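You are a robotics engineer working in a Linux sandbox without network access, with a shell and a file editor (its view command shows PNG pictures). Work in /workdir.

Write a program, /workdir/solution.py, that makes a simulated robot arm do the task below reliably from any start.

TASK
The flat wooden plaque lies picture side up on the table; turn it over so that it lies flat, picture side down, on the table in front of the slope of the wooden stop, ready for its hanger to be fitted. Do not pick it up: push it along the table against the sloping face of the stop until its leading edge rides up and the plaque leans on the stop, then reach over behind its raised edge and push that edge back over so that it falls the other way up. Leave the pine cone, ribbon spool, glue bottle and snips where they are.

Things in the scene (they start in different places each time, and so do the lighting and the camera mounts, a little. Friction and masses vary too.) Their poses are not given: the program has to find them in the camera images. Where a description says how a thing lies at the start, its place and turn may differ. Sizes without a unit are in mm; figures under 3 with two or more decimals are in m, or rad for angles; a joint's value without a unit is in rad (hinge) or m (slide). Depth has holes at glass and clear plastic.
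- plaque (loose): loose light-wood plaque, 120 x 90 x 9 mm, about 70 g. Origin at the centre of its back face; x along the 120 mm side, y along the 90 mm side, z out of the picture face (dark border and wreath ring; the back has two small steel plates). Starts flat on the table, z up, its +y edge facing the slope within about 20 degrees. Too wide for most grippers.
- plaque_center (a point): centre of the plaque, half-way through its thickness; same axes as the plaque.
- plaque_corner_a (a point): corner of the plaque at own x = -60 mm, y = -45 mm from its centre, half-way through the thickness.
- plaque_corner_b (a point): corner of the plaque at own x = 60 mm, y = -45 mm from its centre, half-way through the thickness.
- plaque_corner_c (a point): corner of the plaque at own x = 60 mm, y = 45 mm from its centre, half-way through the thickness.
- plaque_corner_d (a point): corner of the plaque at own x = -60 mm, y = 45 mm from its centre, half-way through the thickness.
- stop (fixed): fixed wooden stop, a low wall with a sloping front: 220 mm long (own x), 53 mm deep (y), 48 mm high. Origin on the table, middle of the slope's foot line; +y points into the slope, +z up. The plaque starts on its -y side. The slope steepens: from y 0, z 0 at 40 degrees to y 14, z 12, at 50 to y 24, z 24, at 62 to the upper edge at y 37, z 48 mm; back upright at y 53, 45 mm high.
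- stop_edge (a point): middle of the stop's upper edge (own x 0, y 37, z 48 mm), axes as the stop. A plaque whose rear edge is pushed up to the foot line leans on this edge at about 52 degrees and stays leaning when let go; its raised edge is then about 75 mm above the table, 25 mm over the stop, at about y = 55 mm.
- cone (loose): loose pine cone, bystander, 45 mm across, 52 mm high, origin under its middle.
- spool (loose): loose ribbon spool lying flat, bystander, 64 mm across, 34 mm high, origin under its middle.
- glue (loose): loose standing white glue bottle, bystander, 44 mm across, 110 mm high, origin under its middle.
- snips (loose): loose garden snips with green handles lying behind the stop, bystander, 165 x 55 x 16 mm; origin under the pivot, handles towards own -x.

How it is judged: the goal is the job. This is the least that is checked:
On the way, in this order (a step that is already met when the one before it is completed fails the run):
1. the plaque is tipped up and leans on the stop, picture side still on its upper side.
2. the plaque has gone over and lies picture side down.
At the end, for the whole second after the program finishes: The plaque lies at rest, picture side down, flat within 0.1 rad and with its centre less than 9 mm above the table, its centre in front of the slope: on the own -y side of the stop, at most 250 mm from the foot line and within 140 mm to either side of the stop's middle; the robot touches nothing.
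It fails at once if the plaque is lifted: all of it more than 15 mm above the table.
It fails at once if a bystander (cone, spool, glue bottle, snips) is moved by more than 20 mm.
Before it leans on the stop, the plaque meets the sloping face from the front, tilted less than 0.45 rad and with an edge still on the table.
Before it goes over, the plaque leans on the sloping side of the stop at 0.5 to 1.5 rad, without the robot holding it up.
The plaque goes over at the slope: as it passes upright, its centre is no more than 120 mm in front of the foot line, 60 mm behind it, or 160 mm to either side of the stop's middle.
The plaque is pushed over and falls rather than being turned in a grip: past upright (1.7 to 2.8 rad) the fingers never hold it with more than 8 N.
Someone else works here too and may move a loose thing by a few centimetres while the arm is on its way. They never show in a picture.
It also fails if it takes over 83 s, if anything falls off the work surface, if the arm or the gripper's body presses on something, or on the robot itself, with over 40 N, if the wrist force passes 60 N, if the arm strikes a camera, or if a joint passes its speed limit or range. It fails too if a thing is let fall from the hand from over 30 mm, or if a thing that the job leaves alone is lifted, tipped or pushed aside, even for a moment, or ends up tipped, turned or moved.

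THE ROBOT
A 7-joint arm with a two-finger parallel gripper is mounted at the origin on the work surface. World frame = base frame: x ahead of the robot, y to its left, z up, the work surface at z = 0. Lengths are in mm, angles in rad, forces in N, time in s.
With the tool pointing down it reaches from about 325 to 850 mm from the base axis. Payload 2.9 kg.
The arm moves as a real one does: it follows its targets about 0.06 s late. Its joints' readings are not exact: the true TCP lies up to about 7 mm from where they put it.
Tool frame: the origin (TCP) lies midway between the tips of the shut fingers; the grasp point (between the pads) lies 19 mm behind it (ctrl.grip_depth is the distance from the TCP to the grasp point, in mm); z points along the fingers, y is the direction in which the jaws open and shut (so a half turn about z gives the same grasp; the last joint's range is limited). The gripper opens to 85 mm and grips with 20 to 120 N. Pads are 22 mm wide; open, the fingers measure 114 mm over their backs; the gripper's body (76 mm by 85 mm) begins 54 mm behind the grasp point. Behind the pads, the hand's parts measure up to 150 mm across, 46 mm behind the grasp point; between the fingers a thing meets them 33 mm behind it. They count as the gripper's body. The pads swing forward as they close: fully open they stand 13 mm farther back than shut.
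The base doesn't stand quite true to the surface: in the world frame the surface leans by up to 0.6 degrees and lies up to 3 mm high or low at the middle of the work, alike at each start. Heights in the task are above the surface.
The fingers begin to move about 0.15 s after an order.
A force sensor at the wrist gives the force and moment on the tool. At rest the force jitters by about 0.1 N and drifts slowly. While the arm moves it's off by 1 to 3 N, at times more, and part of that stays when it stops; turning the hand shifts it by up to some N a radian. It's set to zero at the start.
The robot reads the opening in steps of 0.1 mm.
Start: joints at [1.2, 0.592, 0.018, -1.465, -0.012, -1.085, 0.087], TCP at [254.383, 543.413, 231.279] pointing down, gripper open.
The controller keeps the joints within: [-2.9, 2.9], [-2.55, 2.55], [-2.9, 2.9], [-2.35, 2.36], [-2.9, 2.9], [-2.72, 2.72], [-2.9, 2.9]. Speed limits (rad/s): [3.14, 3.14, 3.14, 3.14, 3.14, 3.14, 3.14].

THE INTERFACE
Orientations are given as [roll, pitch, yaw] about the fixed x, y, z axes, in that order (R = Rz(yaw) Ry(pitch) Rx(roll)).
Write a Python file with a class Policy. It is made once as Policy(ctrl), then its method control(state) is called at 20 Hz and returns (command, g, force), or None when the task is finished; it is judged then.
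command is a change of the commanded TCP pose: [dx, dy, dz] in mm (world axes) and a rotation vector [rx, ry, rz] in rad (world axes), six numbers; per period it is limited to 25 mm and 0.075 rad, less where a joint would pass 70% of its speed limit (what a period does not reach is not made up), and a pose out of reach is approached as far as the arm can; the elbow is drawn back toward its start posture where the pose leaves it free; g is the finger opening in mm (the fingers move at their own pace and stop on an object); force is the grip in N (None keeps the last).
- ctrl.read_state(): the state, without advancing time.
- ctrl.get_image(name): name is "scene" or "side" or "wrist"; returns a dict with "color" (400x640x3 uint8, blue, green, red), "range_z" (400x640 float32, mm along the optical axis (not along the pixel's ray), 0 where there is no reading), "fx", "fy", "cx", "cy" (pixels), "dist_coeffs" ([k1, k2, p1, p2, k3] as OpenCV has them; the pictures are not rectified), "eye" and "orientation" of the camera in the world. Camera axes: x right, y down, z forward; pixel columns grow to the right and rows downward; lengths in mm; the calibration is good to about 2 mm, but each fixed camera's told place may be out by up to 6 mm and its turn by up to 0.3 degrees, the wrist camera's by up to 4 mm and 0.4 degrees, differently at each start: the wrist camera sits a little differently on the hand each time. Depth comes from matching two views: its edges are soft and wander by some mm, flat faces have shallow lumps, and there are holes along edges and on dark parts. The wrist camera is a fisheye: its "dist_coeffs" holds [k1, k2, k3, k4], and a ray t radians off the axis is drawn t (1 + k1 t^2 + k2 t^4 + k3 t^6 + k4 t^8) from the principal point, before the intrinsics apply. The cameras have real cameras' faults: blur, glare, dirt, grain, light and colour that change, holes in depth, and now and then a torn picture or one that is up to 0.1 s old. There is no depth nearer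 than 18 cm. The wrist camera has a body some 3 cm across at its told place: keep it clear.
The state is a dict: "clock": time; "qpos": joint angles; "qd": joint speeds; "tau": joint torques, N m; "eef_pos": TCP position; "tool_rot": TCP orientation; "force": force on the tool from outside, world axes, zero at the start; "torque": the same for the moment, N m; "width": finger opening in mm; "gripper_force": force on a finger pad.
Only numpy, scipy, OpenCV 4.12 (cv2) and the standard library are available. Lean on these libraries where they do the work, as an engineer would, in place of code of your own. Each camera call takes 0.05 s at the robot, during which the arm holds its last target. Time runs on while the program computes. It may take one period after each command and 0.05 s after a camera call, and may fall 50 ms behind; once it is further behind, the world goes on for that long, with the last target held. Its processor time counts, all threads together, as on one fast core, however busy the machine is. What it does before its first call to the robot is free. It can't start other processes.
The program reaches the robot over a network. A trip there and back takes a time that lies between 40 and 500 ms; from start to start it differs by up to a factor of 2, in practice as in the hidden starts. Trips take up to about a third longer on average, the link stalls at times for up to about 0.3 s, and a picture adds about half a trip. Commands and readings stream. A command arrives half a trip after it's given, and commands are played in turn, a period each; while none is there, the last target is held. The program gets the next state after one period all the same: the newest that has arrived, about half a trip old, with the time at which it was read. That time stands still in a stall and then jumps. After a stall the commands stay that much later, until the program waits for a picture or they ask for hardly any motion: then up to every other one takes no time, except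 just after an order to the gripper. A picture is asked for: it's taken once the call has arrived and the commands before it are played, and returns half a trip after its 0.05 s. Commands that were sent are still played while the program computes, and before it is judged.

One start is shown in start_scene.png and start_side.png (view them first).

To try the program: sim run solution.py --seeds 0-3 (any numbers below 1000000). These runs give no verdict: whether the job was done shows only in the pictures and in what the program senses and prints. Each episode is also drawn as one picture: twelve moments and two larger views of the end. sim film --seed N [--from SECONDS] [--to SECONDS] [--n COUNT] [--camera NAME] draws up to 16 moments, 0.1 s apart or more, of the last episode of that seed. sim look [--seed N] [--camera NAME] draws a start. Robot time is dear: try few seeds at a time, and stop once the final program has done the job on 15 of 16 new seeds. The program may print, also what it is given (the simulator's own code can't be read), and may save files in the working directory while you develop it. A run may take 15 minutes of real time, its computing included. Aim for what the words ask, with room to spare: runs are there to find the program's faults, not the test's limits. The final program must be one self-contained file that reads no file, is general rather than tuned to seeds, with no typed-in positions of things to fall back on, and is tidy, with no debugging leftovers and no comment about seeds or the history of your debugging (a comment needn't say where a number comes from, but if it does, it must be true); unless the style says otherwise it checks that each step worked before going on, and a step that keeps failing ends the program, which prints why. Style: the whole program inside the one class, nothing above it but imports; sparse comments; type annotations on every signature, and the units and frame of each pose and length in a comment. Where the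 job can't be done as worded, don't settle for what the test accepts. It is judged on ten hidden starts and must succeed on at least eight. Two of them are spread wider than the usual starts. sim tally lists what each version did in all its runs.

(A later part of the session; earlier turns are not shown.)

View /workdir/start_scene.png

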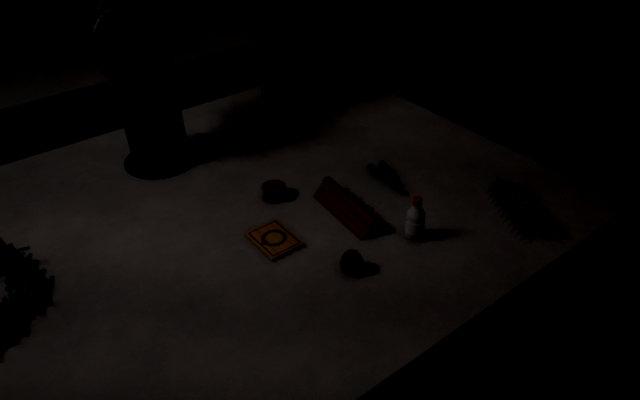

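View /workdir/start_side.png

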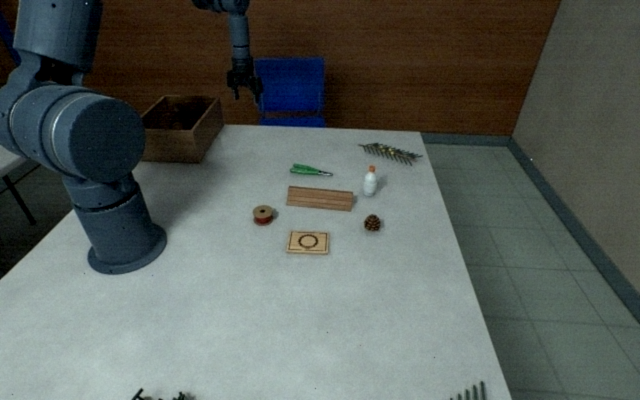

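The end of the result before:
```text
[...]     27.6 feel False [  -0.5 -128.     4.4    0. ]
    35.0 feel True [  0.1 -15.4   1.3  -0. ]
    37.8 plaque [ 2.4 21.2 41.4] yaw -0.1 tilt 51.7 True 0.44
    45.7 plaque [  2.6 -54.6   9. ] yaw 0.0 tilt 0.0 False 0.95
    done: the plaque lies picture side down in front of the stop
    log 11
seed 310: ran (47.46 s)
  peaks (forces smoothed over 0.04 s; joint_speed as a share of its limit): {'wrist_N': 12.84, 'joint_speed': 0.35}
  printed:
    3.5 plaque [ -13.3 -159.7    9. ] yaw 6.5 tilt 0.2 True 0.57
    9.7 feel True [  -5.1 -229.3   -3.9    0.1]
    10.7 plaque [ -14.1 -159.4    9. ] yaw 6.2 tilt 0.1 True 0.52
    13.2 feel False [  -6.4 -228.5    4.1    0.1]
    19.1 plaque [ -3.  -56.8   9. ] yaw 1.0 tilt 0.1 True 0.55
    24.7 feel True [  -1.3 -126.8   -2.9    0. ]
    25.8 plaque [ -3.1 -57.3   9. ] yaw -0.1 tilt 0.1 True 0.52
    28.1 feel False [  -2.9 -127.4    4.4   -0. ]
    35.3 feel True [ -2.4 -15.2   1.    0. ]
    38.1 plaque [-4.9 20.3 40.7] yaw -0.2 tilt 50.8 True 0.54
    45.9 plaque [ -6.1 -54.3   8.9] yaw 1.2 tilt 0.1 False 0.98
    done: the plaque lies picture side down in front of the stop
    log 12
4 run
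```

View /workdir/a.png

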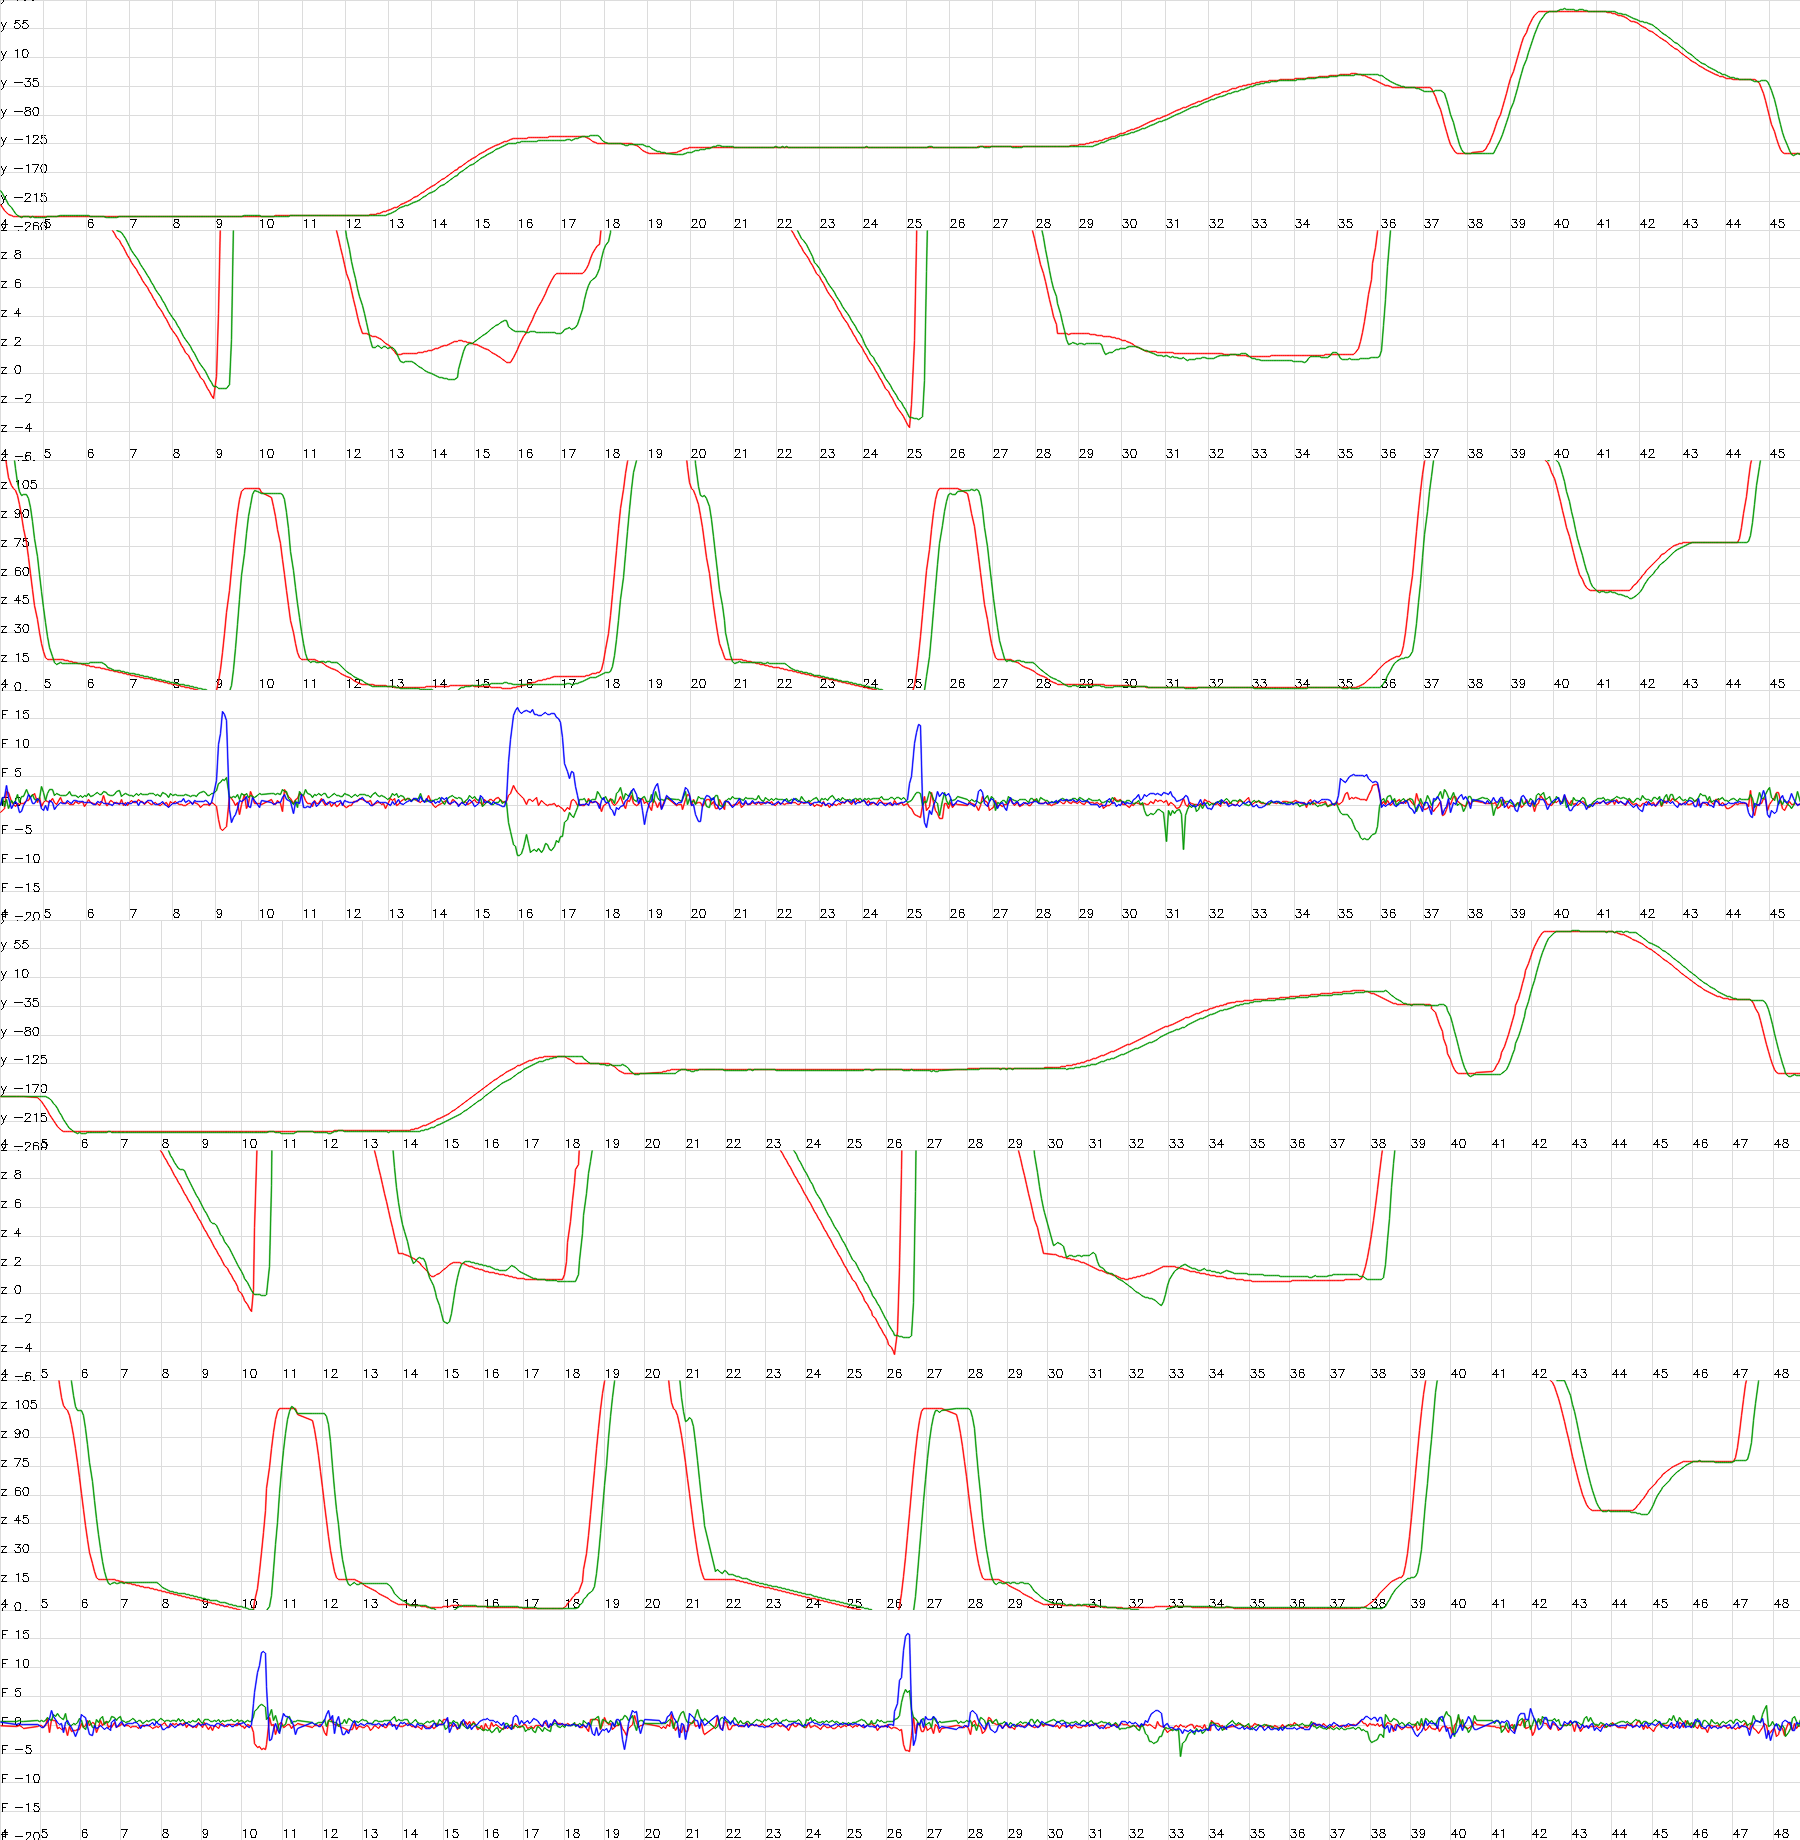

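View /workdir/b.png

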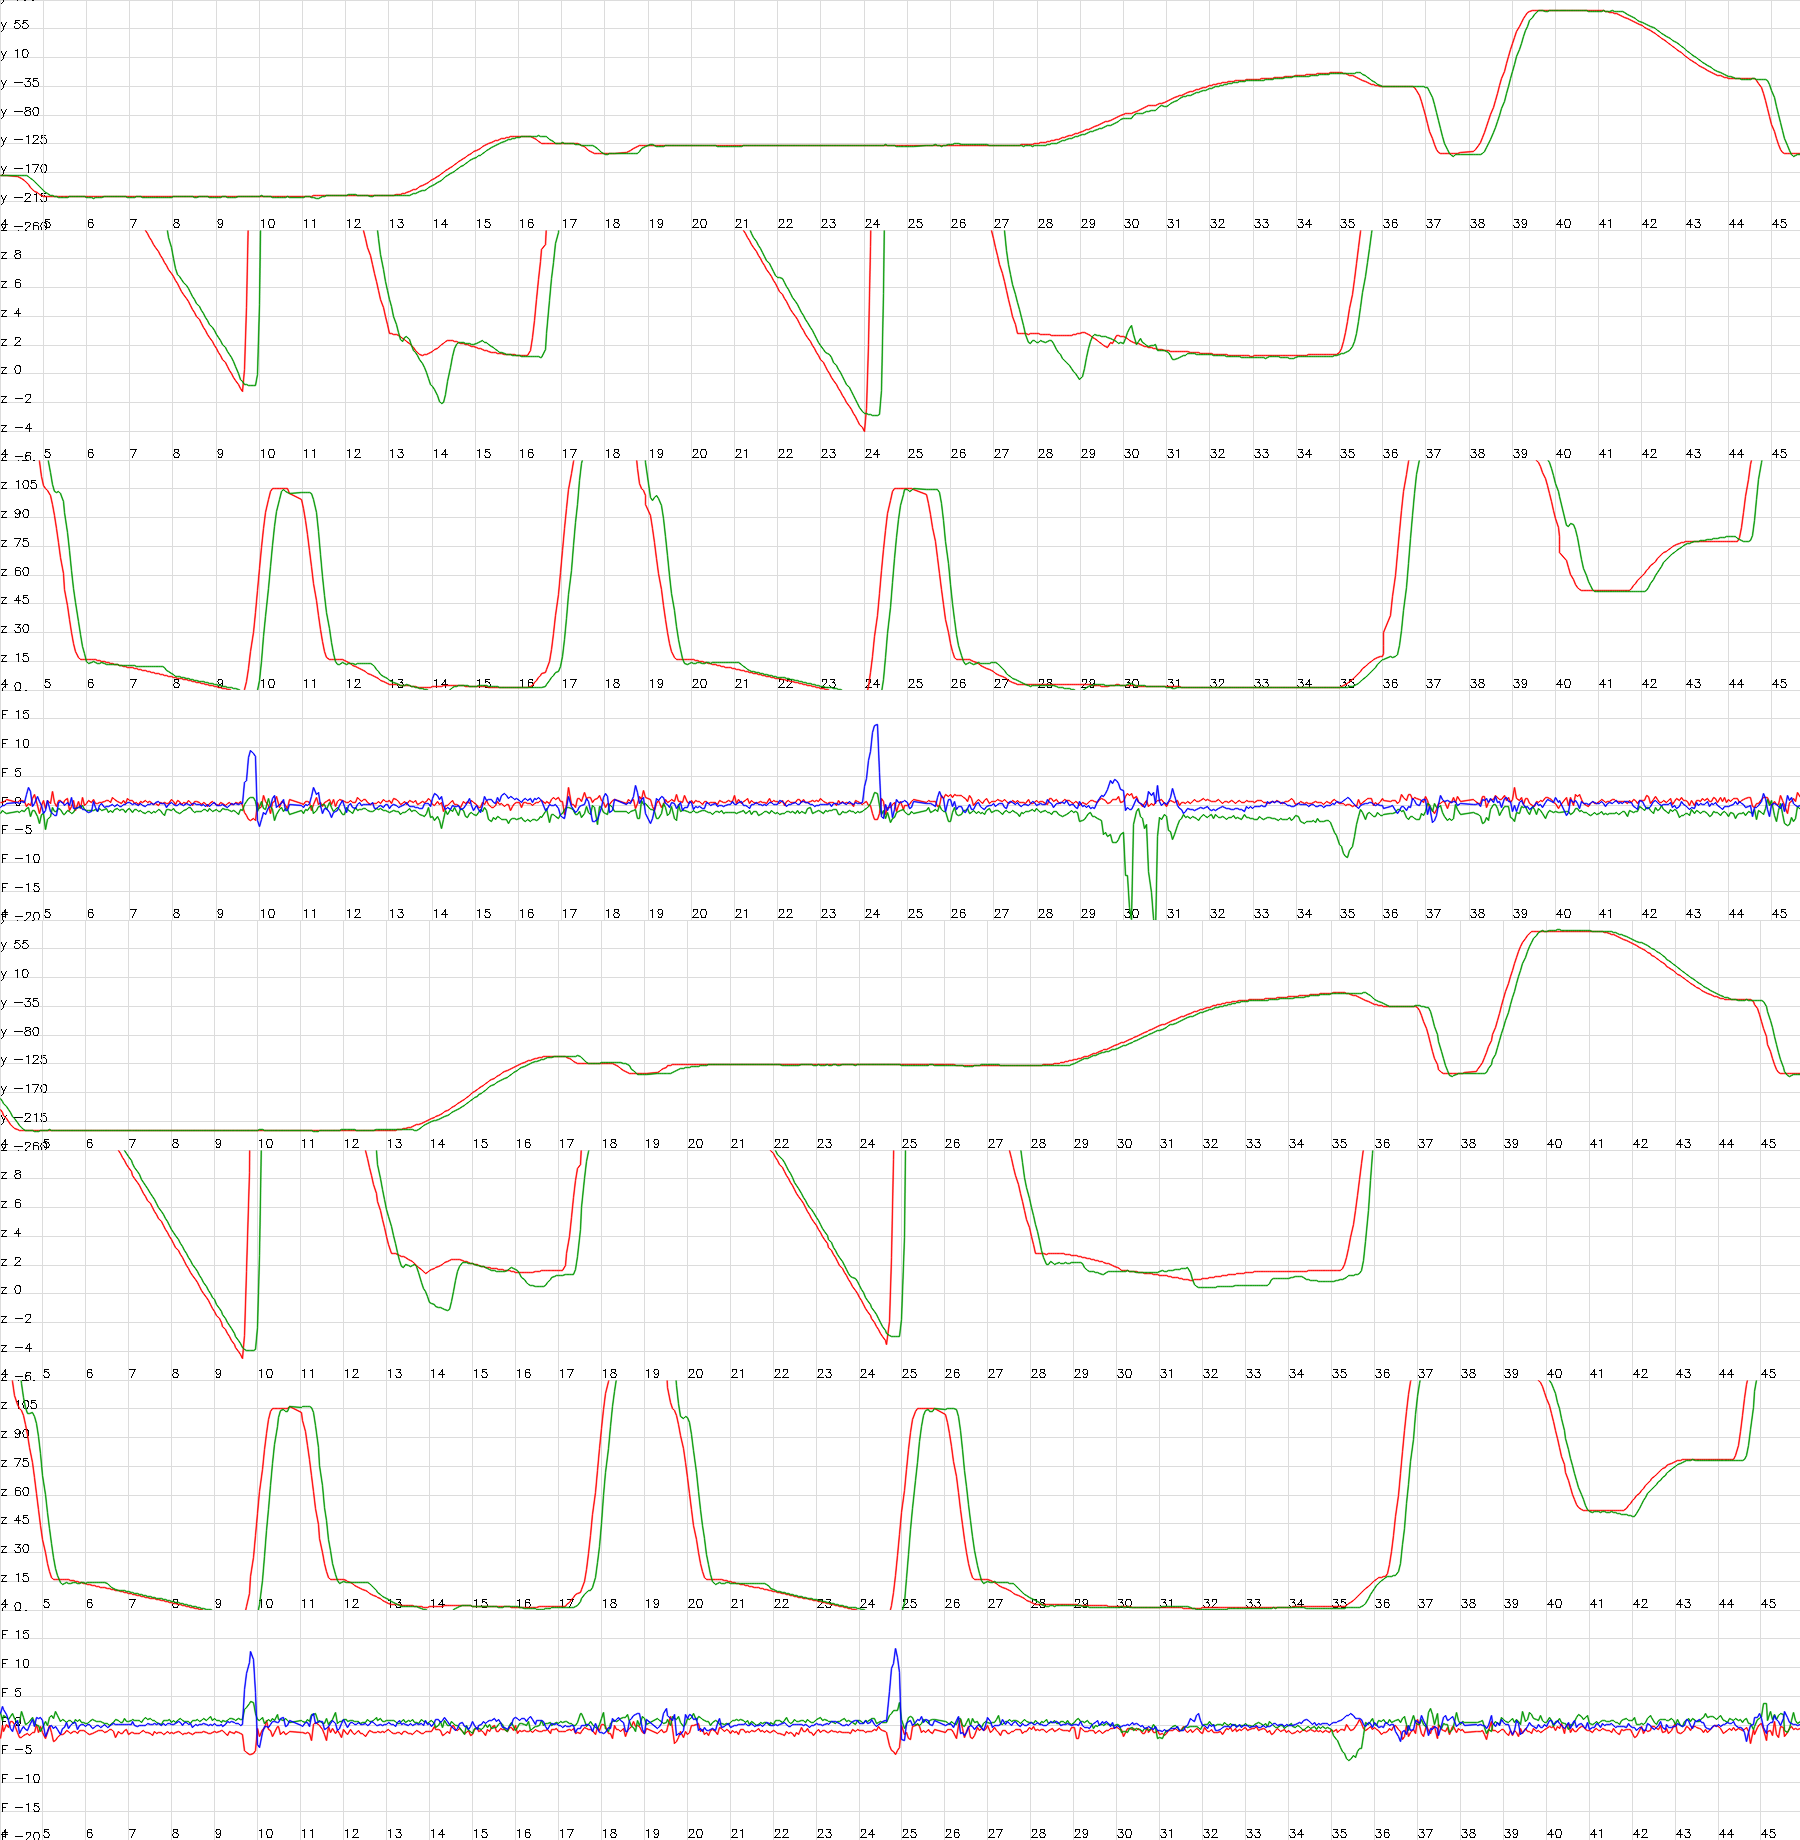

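```bash
cd /workdir; sim run solution.py --seeds 400-407 | grep -v "drawn\|printed"; sim run solution.py --seeds 408-415 | grep -v "drawn\|printed"; sim tally | tail -2; python3 -c "
import cv2,numpy as np,glob
ims=[cv2.imread(glob.glob(f'pics/film_*_{s}.png')[0]) for s in range(400,416)]
t=[cv2.resize(i[675:,600:],(480,360)) for i in ims]
cv2.imwrite('a.png',np.vstack([np.hstack(t[k:k+4]) for k in range(0,16,4)]))"
```

View /workdir/a.png

```text
seed 400: ran (49.47 s)
  peaks (forces smoothed over 0.04 s; joint_speed as a share of its limit): {'wrist_N': 19.31, 'joint_speed': 0.32}
    done: the plaque lies picture side down in front of the stop
seed 401: ran (47.78 s)
  peaks (forces smoothed over 0.04 s; joint_speed as a share of its limit): {'wrist_N': 19.71, 'joint_speed': 0.38}
    done: the plaque lies picture side down in front of the stop
seed 402: ran (50.04 s)
  peaks (forces smoothed over 0.04 s; joint_speed as a share of its limit): {'wrist_N': 20.82, 'joint_speed': 0.34}
    done: the plaque lies picture side down in front of the stop
seed 403: ran (48.23 s)
  peaks (forces smoothed over 0.04 s; joint_speed as a share of its limit): {'wrist_N': 20.67, 'joint_speed': 0.37}
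    done: the plaque lies picture side down in front of the stop
seed 404: ran (48.48 s)
  peaks (forces smoothed over 0.04 s; joint_speed as a share of its limit): {'wrist_N': 17.97, 'joint_speed': 0.34}
    done: the plaque lies picture side down in front of the stop
seed 405: ran (48.36 s)
  peaks (forces smoothed over 0.04 s; joint_speed as a share of its limit): {'wrist_N': 17.94, 'joint_speed': 0.36}
    done: the plaque lies picture side down in front of the stop
seed 406: ran (48.28 s)
  peaks (forces smoothed over 0.04 s; joint_speed as a share of its limit): {'wrist_N': 16.66, 'joint_speed': 0.33}
    done: the plaque lies picture side down in front of the stop
seed 407: ran (48.82 s)
  peaks (forces smoothed over 0.04 s; joint_speed as a share of its limit): {'wrist_N': 19.13, 'joint_speed': 0.33}
    done: the plaque lies picture side down in front of the stop
8 run
seed 408: ran (48.77 s)
  peaks (forces smoothed over 0.04 s; joint_speed as a share of its limit): {'wrist_N': 21.75, 'joint_speed': 0.29}
    done: the plaque lies picture side down in front of the stop
seed 409: ran (49.86 s)
  peaks (forces smoothed over 0.04 s; joint_speed as a share of its limit): {'wrist_N': 14.32, 'joint_speed': 0.37}
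    done: the plaque lies picture side down in front of the stop
seed 410: ran (48.09 s)
  peaks (forces smoothed over 0.04 s; joint_speed as a share of its limit): {'wrist_N': 18.12, 'joint_speed': 0.31}
    done: the plaque lies picture side down in front of the stop
seed 411: ran (49.52 s)
  peaks (forces smoothed over 0.04 s; joint_speed as a share of its limit): {'wrist_N': 12.87, 'joint_speed': 0.35}
    done: the plaque lies picture side down in front of the stop
seed 412: ran (47.85 s)
  peaks (forces smoothed over 0.04 s; joint_speed as a share of its limit): {'wrist_N': 21.54, 'joint_speed': 0.3}
    done: the plaque lies picture side down in front of the stop
seed 413: ran (45.62 s)
  peaks (forces smoothed over 0.04 s; joint_speed as a share of its limit): {'wrist_N': 15.61, 'joint_speed': 0.29}
    done: the plaque lies picture side down in front of the stop
seed 414: ran (48.68 s)
  peaks (forces smoothed over 0.04 s; joint_speed as a share of its limit): {'wrist_N': 16.05, 'joint_speed': 0.34}
    done: the plaque lies picture side down in front of the stop
seed 415: ran (47.19 s)
  peaks (forces smoothed over 0.04 s; joint_speed as a share of its limit): {'wrist_N': 15.11, 'joint_speed': 0.33}
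    done: the plaque lies picture side down in front of the stop
8 run
version 11, t.py: 4 runs, on seeds 302-303,309-310; peak wrist force 19 N, highest fall 18 mm, largest shift of a thing to be left alone 0 mm
version 12, solution.py as it stands: 16 runs, on seeds 400-415; peak wrist force 22 N, highest fall 20 mm, largest shift of a thing to be left alone 0 mm
```

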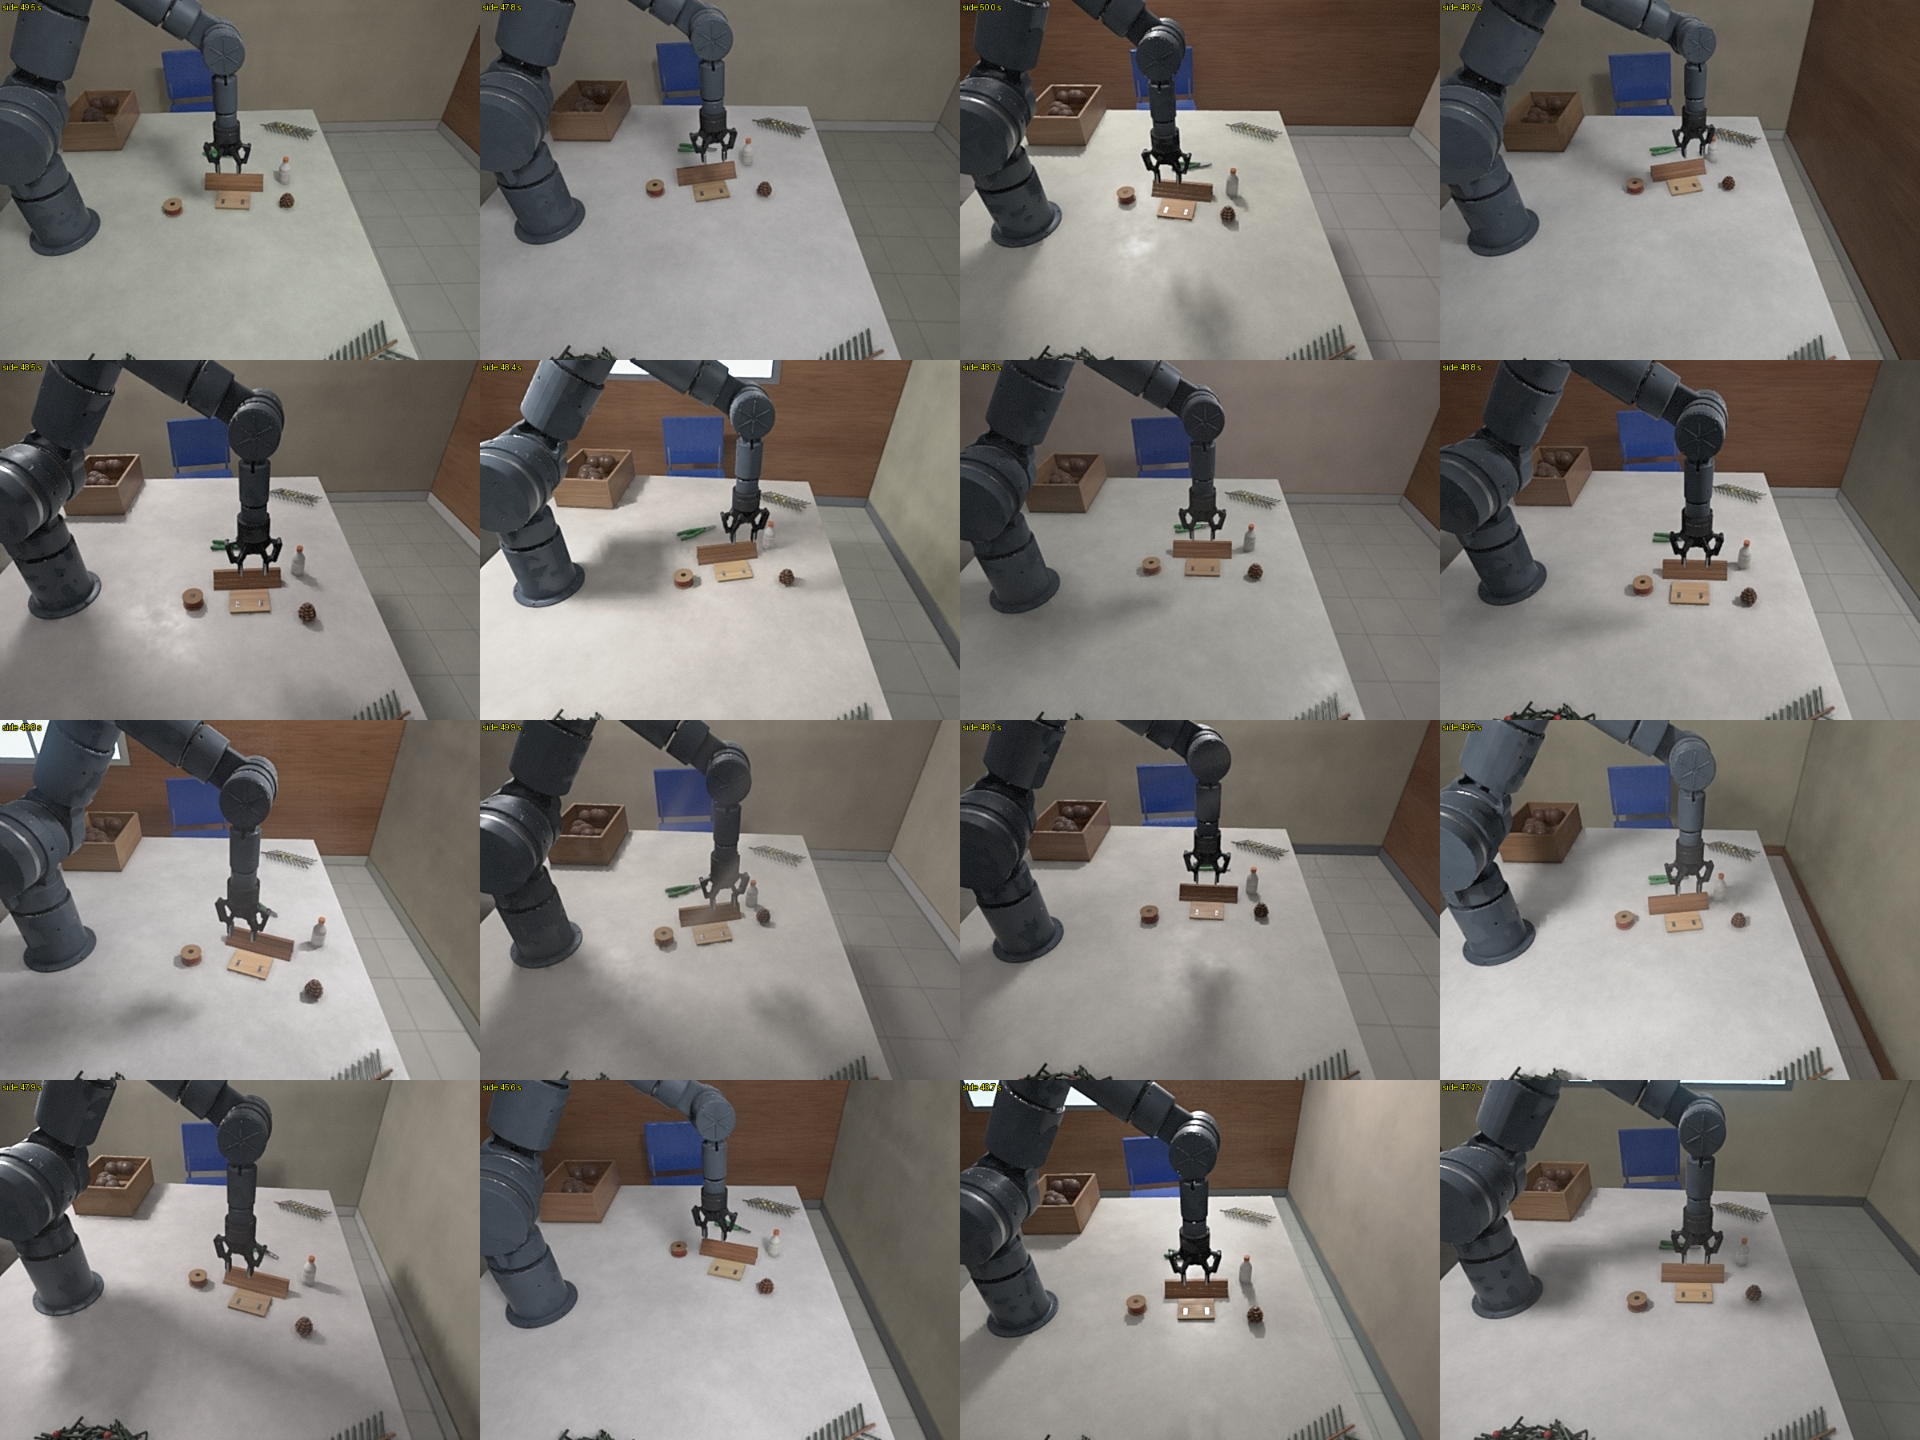

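```bash
cd /workdir; rm -rf data __pycache__ a.png a2.png b.png cap.py cap2.py dbg.py inj.py off.py p1.py pl.py t.py v.py v2.py v9.py; ls
```

```text
pics
solution.py
start_scene.png
start_side.png
```

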